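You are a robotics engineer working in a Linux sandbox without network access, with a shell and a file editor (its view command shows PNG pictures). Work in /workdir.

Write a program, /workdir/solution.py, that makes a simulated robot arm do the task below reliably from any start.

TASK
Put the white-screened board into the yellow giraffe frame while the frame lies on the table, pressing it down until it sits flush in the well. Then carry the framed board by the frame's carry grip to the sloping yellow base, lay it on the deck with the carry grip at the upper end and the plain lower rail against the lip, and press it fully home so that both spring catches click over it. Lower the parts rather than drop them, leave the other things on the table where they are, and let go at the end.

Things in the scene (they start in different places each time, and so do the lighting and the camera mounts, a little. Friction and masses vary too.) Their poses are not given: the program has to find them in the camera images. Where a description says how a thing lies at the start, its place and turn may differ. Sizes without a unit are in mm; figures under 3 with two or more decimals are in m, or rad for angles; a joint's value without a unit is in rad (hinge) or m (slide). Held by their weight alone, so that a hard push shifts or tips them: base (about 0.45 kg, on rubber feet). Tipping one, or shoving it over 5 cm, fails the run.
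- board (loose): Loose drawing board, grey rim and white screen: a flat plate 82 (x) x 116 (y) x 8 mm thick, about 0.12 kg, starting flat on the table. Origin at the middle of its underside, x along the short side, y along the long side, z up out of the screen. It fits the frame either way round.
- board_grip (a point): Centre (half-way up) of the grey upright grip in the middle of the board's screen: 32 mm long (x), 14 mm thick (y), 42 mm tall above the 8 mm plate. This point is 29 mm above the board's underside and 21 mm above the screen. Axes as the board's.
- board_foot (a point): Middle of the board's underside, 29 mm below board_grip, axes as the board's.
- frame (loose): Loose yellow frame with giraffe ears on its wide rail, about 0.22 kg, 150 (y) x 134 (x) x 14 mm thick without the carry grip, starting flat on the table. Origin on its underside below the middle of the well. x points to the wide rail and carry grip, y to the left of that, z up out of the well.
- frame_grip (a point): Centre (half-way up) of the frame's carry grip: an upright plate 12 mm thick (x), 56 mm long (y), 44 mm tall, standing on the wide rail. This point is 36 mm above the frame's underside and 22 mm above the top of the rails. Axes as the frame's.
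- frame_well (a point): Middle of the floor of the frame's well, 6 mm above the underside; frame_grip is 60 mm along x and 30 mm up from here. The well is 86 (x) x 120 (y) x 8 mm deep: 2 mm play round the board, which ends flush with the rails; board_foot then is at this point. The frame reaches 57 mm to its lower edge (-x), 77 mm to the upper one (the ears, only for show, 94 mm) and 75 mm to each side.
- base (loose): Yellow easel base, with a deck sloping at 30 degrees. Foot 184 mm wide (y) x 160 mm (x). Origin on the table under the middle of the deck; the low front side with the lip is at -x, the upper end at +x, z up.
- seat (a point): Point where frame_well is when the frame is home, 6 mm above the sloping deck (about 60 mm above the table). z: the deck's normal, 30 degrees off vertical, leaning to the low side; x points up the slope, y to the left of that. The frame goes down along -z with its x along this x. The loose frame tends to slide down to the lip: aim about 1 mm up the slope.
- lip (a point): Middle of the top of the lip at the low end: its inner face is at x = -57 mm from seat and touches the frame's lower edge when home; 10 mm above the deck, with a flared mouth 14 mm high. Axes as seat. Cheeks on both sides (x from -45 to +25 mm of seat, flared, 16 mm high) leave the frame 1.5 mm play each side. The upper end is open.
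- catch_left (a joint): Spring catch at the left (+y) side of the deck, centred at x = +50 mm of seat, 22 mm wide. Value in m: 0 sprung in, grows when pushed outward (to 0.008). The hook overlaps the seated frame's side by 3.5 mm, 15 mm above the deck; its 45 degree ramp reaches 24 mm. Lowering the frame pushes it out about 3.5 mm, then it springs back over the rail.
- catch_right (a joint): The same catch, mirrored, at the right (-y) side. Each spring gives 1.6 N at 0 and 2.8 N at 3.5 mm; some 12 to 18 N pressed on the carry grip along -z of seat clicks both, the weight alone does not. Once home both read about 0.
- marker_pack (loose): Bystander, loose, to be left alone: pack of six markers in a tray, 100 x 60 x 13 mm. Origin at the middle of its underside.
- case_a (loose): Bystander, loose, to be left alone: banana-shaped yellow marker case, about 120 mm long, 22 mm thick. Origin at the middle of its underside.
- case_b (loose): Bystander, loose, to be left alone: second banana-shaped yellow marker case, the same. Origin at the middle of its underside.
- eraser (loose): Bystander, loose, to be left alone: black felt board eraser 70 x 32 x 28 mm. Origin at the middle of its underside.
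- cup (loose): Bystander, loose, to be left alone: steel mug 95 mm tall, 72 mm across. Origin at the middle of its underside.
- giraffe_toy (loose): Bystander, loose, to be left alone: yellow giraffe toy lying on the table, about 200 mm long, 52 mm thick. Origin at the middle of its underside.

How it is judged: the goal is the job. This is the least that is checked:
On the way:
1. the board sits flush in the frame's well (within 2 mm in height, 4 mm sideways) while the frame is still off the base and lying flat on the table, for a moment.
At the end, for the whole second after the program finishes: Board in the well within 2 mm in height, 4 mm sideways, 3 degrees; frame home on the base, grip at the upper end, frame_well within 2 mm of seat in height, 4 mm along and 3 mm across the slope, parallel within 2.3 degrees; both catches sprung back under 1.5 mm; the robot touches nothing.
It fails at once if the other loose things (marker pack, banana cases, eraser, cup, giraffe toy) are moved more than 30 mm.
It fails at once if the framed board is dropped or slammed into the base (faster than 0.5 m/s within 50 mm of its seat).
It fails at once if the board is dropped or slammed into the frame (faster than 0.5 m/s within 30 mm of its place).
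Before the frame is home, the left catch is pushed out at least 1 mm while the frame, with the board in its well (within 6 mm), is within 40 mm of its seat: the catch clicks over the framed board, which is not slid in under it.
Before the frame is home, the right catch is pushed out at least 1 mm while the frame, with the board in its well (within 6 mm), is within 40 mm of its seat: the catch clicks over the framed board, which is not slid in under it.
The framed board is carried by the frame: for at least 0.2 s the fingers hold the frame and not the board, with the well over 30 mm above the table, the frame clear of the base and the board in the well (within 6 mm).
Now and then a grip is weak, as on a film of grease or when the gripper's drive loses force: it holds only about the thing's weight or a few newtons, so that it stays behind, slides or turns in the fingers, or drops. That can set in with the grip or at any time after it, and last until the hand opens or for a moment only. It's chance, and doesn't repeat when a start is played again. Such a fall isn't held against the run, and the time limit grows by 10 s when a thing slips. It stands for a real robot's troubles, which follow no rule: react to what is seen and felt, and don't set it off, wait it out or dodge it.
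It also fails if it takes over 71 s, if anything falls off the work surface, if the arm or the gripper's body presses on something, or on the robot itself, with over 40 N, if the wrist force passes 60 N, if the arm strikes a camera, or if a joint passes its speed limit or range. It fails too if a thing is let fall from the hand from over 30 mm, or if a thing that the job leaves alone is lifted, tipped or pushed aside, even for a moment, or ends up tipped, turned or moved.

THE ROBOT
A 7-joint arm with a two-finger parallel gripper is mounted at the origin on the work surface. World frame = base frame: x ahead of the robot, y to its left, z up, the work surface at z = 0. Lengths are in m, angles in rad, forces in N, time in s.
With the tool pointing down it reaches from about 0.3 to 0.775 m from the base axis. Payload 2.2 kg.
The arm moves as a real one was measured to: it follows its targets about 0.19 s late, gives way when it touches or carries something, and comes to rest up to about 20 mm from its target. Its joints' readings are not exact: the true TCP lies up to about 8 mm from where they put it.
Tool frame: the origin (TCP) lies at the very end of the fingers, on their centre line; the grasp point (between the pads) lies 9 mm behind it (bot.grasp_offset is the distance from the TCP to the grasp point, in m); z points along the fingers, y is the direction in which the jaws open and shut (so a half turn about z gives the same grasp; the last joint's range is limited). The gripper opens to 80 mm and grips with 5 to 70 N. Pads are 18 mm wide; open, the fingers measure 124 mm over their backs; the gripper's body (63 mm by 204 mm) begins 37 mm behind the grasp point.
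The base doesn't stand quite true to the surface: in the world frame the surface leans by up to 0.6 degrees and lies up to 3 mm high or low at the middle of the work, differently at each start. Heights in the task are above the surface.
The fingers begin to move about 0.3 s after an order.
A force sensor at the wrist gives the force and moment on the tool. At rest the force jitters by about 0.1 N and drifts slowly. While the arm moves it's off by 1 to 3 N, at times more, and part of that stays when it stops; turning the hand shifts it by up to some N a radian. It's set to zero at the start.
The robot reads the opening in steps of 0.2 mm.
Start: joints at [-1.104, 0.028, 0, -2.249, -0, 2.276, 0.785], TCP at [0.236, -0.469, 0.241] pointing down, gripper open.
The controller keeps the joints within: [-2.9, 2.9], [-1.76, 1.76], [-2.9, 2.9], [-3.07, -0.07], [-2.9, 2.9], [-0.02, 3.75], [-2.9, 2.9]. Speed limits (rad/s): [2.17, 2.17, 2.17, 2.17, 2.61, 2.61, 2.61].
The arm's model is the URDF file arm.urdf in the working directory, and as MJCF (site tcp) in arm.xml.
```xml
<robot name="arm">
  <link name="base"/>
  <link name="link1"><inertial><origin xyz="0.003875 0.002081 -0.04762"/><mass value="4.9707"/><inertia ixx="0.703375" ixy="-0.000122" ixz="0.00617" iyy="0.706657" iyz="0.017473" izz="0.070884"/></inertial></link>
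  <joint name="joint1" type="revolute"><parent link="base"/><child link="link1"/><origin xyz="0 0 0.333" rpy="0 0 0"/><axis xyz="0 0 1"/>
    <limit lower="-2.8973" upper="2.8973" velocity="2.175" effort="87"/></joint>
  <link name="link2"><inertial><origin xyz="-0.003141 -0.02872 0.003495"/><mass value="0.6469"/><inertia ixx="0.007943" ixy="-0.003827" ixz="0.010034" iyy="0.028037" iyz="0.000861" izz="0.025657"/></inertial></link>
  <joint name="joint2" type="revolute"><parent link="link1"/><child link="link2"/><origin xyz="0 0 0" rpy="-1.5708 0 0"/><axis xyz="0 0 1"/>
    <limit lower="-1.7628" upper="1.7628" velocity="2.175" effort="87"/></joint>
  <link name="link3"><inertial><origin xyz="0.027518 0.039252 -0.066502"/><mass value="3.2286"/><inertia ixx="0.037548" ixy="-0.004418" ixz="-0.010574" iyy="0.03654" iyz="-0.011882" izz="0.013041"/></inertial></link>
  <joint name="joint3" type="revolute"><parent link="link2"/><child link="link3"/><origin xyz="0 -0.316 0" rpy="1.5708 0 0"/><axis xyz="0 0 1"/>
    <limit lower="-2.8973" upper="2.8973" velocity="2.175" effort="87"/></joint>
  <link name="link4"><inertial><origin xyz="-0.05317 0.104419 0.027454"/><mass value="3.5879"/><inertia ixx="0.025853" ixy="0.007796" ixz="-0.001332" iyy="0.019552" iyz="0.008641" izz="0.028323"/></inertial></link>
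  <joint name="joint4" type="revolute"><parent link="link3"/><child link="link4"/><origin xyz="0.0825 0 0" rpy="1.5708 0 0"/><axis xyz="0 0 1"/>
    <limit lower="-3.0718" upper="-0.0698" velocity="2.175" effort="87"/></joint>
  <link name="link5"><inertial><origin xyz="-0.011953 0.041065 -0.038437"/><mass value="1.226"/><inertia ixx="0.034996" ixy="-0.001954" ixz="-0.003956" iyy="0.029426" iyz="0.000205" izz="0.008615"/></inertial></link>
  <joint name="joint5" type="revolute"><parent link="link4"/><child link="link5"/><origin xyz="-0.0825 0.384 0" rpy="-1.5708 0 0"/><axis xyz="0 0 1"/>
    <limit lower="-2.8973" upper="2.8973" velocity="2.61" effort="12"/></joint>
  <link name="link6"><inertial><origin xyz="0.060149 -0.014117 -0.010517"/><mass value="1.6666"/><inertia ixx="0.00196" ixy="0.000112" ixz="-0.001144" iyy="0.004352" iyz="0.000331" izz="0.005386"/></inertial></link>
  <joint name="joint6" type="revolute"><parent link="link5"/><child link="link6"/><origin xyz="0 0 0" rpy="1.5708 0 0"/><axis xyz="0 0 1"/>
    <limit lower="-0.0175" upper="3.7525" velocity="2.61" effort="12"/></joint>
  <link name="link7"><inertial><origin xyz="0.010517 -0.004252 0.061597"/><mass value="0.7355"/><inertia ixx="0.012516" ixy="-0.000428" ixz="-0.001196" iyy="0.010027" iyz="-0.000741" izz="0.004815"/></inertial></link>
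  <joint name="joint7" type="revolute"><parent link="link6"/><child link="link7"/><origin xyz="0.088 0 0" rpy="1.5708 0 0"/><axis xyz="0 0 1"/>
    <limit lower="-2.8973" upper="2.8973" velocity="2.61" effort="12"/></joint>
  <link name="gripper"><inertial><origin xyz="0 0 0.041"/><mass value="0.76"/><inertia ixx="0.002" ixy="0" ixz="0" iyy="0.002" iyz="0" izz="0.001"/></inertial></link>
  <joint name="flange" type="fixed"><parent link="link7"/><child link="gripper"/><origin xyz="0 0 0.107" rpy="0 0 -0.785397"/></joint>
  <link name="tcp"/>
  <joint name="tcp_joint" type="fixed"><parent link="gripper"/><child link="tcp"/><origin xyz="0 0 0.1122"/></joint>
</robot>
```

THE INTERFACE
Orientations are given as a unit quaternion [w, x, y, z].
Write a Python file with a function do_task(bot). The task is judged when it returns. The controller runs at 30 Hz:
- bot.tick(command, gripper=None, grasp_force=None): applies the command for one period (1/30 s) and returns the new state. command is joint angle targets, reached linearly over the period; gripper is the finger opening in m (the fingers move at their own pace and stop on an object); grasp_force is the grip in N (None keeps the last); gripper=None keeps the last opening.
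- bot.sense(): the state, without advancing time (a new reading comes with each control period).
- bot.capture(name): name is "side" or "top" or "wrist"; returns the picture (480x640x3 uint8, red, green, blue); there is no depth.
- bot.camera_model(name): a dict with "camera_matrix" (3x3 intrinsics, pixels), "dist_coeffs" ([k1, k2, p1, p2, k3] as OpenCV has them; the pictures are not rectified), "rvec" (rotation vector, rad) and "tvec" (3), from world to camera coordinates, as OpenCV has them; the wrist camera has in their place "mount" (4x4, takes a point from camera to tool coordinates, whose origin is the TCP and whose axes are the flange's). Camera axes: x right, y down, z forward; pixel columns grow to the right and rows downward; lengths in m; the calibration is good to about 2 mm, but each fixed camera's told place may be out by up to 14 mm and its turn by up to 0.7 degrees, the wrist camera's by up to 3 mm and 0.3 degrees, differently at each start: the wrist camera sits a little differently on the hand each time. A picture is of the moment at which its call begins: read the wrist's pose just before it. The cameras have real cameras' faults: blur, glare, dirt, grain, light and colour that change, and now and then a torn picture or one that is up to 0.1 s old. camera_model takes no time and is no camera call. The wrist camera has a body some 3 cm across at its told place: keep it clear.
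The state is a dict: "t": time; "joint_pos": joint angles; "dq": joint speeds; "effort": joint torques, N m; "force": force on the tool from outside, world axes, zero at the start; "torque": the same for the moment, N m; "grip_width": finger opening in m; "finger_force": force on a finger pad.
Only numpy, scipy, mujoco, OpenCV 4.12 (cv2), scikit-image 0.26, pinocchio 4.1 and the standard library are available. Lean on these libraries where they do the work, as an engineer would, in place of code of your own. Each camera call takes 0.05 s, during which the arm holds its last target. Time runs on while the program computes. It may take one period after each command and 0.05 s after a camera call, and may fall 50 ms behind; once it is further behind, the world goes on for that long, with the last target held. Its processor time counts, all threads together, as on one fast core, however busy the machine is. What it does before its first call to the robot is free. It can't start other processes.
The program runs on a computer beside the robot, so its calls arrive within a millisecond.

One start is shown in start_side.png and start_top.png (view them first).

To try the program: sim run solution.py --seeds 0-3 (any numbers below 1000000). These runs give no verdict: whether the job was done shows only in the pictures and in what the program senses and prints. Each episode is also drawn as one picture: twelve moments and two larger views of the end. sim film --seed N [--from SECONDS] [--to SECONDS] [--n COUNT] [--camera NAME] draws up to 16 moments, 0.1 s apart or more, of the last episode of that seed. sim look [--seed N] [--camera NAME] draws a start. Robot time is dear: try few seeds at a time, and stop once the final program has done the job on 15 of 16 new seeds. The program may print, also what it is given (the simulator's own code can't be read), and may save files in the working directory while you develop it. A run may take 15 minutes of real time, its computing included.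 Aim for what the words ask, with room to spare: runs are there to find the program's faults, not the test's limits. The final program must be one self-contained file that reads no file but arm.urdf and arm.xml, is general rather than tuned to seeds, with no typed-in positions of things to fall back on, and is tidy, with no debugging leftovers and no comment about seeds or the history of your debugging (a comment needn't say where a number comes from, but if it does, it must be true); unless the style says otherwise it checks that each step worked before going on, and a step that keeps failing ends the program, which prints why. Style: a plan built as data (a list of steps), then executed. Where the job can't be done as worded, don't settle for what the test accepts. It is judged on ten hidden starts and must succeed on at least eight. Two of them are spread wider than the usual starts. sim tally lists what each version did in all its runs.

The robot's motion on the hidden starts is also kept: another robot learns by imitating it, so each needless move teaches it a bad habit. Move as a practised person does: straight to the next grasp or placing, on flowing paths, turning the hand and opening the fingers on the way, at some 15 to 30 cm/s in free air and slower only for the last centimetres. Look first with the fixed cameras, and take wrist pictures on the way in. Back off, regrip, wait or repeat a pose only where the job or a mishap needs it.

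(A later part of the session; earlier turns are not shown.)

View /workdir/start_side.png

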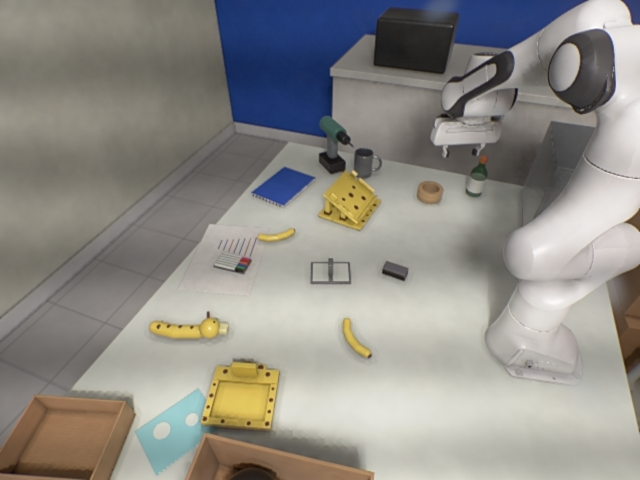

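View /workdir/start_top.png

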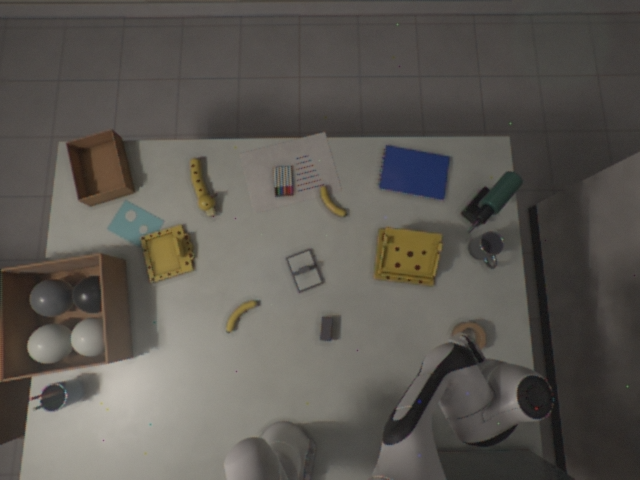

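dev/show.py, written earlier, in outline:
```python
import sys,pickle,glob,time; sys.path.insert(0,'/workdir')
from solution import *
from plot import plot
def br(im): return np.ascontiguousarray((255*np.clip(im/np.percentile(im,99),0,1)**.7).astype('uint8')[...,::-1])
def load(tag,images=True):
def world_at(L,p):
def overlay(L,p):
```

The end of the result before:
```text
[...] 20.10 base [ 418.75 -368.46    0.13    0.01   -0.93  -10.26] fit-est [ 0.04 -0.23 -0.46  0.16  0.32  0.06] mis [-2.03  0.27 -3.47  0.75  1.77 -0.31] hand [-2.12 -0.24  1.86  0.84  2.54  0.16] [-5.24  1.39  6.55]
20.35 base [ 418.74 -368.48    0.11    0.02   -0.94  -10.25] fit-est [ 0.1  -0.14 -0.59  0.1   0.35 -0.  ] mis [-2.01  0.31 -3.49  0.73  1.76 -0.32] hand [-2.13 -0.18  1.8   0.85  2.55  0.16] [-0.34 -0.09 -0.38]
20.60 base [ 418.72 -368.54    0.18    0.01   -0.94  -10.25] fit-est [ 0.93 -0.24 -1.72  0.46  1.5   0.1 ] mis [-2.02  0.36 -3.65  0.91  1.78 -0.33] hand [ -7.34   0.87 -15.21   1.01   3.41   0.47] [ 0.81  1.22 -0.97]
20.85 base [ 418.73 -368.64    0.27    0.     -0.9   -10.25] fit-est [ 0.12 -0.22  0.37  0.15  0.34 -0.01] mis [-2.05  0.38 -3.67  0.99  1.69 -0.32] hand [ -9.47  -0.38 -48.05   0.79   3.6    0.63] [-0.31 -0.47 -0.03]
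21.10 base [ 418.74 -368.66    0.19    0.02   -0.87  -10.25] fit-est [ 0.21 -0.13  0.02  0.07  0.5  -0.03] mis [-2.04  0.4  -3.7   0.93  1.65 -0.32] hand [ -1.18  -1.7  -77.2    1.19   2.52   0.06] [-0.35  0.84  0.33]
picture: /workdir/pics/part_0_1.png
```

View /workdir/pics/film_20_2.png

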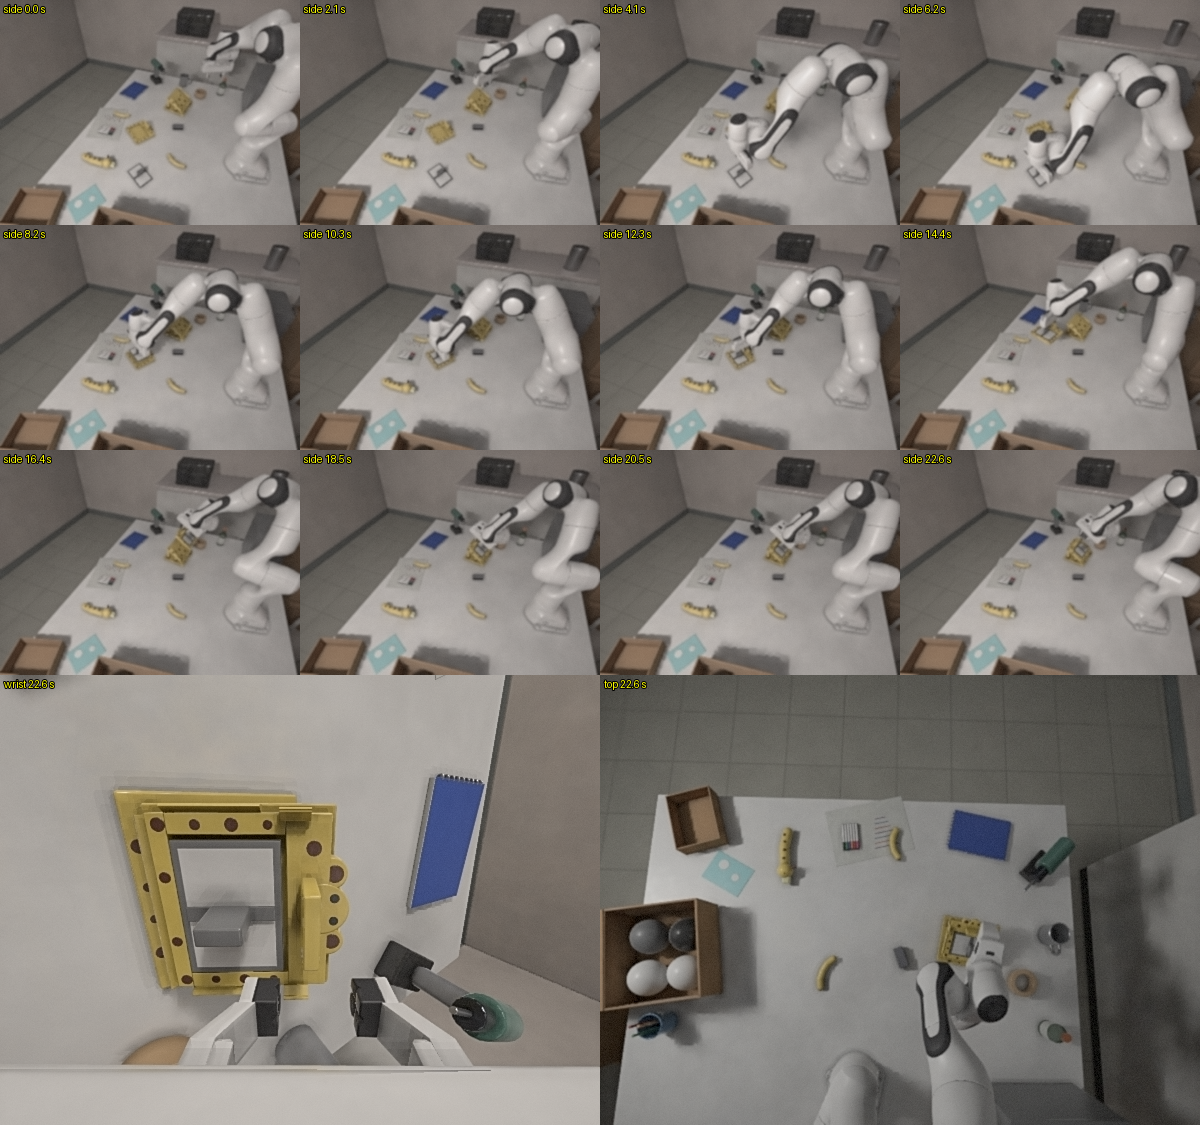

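```bash
cd /workdir; cat > dev/dbg3.py <<'E'
from show import *
def wire(im,v,b,z,col):
    s=np.array(list(itertools.product((-1,1),repeat=3)));px=v.project(apply(b.pose,s*b.half))[0]
    for i,j in itertools.combinations(range(8),2):
        if np.abs(s[i]-s[j]).sum()==2: cv2.line(im,*[tuple(int(a) for a in (px[k]+.5)*z) for k in(i,j)],col,1,cv2.LINE_AA)
out=[]
for tag,t in zip(sys.argv[1::2],sys.argv[2::2]):
    L=load(tag);p=min(L['pics'],key=lambda p:abs(p['t']-float(t)));w=world_at(L,p);st=p['state'];o={}
    for part in PARTS:
        tool,cam,T,H=w._predict(part,st);v=View(np.array(p['im']),w.model,cam);obs=w.obstacles(part,tool,st)
        f=v.fit(part,T,spread(20,10),obs);o[part]=f.pose if f else T
        if f: print(part.name,f.count,difference(inv(w.where(FRAME,st['joint_pos']))@f.pose@{BOARD:inv(WELL),FRAME:np.eye(4),BASE:HOME}[part],np.eye(4))/spread(1,1),np.sqrt(np.diag(np.linalg.inv(f.information)))/spread(1,1))
    z=4;im=cv2.resize(br(np.array(p['im'])),None,fx=z,fy=z,interpolation=cv2.INTER_CUBIC)
    for k in (0,1,2,6,7,4,5): wire(im,v,BASE.boxes[k].moved(o[BASE]),z,(255,0,0))
    wire(im,v,FRAME_PLATE.moved(o[FRAME]),z,(0,0,255))
    x=0 if (inv(o[FRAME])@tool)[1,0]>0 else 800
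    out.append(im[300:1600,x:x+1700])
cv2.imwrite('m.png',np.vstack(out))
E
python dev/dbg3.py 08a7a 17.36 f0751 18.72 08a7a 20.06 08a7a 20.31;  python dev/dbg3.py f0751 21.1
```

View /workdir/m.png

```text
board 35 [-1.78 -1.35  4.01 -0.28 -0.34  0.01] [0.24 0.37 2.32 0.81 1.88 0.24]
frame 48 [-0.94 -0.04  2.13  0.03  0.41 -0.05] [0.14 0.08 0.3  0.2  0.21 0.12]
base 70 [-0.35  2.4   4.22  0.36 -0.85 -0.02] [0.53 0.37 3.47 0.28 4.8  0.28]
board 35 [ -2.3   -1.67  -0.67   1.63  -0.64 179.66] [0.21 0.3  2.04 1.1  1.55 0.23]
frame 48 [-0.04  0.03  0.02  0.08  0.07 -0.  ] [0.15 0.07 0.31 0.24 0.19 0.13]
base 72 [ 0.53 -0.31  3.44 -0.2  -0.89  0.58] [0.49 0.22 2.63 0.8  4.25 0.25]
board 53 [-0.48 -1.23  2.24  0.53 -0.89  0.17] [0.14 0.21 0.55 0.25 0.67 0.16]
frame 69 [ 0.3  -0.2   0.32  0.36 -0.3   0.19] [0.1  0.12 0.4  0.16 0.41 0.09]
base 103 [ 1.58  1.71  5.53 -1.2  -1.88  0.36] [0.23 0.15 0.44 0.22 0.46 0.18]
board 63 [-0.86 -1.24  1.83 -0.24 -0.86  0.12] [0.14 0.19 0.44 0.31 0.52 0.17]
frame 68 [-0.06 -0.19 -0.63 -0.41  0.24  0.04] [0.11 0.11 0.4  0.19 0.47 0.1 ]
base 128 [ 1.28  1.81  5.11 -0.92 -2.12  0.37] [0.17 0.18 0.48 0.22 0.55 0.15]
board 54 [  -1.11   -1.33    1.33    1.28   -1.03 -179.88] [0.17 0.26 0.82 0.31 1.01 0.18]
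frame 71 [ 0.02 -0.03 -0.48 -0.27  0.03 -0.01] [0.1  0.12 0.46 0.23 0.46 0.1 ]
base 137 [ 2.16 -0.46  3.79 -0.85 -1.12  0.3 ] [0.16 0.18 0.49 0.24 0.53 0.15]
```

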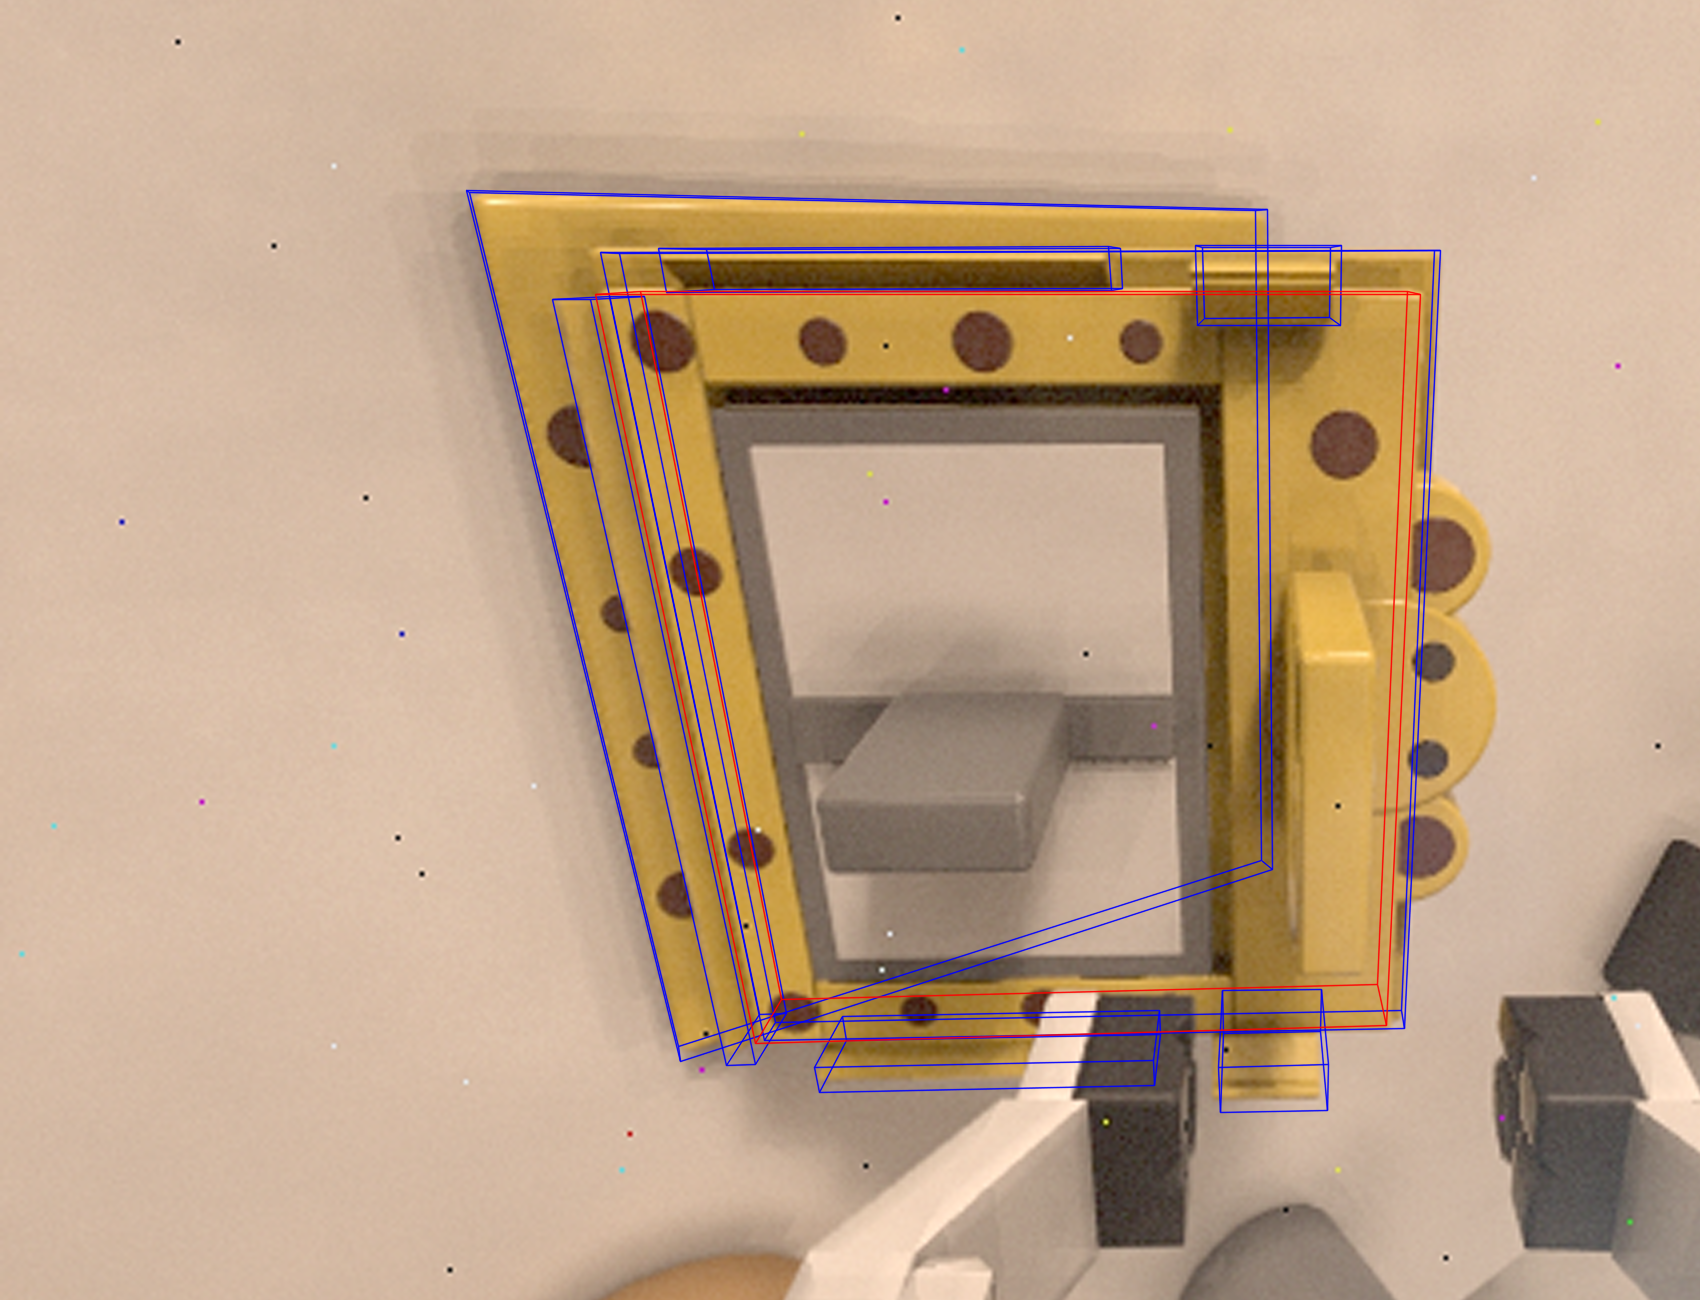

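```bash
cd /workdir; sim film --seed 3 --from 13 --to 14.6 --n 6 --camera side;  sim film --seed 3 --from 13 --to 14.6 --n 6 --camera top; python - <<'E'
import sys; sys.path.insert(0,'dev')
from show import *
L=load('0637d',False);p=L['pics'][-1];w=world_at(L,p);print(w.poses[BASE])
for k in L['ticks'][-24::2]:
    F=w.where(FRAME,k['joint_pos']);pts=apply(F,FRAME_PLATE.lattice(.008))
    print(round(k['t'],2),k['joint_pos'],w.tool(k['joint_pos'])[:3,3],k['force'],clearance(pts,[b.moved(w.poses[BASE]) for b in BASE.boxes]).min().round(4),pts[:,2].min().round(3))
E
```

```text
picture: /workdir/pics/part_1_3.png
picture: /workdir/pics/part_2_3.png
[[ 1.    0.   -0.01  0.47]
 [-0.    1.    0.    0.24]
 [ 0.01 -0.    1.   -0.  ]
 [ 0.    0.    0.    1.  ]]
13.58 [ 0.57  0.49 -0.51 -1.99  0.22  2.51  1.11] [0.61 0.03 0.13] [-1.26 -0.63 -8.21] 0.0914 0.094
13.7 [ 0.71  0.5  -0.58 -2.02  0.25  2.54  1.28] [0.61 0.07 0.13] [-1.85  0.33 -4.72] 0.0481 0.09
13.77 [ 0.78  0.5  -0.61 -2.03  0.26  2.56  1.37] [0.6  0.09 0.13] [-1.21 -2.49 -2.3 ] 0.025 0.088
13.83 [ 0.86  0.51 -0.65 -2.05  0.28  2.58  1.46] [0.6  0.11 0.13] [ 5.18 -6.   -1.06] 0.0079 0.088
13.95 [ 1.    0.52 -0.73 -2.07  0.31  2.62  1.63] [0.59 0.14 0.14] [ 0.12 -1.4  -3.13] -0.0019 0.086
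14.02 [ 1.07  0.53 -0.76 -2.08  0.32  2.64  1.71] [0.59 0.16 0.14] [-0.83 -1.35 -2.4 ] -0.0041 0.084
14.08 [ 1.14  0.53 -0.8  -2.1   0.34  2.66  1.81] [0.58 0.18 0.14] [-2.05 -2.02 -2.8 ] -0.0042 0.082
14.2 [ 1.28  0.55 -0.87 -2.12  0.37  2.69  1.98] [0.57 0.21 0.15] [ 0.94 -3.11 -4.73] 0.0024 0.08
14.27 [ 1.35  0.55 -0.9  -2.14  0.39  2.71  2.06] [0.56 0.23 0.15] [-0.14 -0.91 -4.35] 0.008 0.079
14.33 [ 1.42  0.56 -0.94 -2.15  0.4   2.73  2.15] [0.55 0.25 0.16] [ 1.89 -1.37 -4.28] 0.0107 0.079
14.45 [ 1.54  0.57 -1.01 -2.18  0.42  2.76  2.29] [0.54 0.27 0.17] [  5.85 -11.32   2.06] 0.0105 0.083
14.52 [ 1.6   0.58 -1.05 -2.19  0.42  2.78  2.34] [0.54 0.27 0.17] [  3.91 -16.55   5.15] 0.0174 0.087
```

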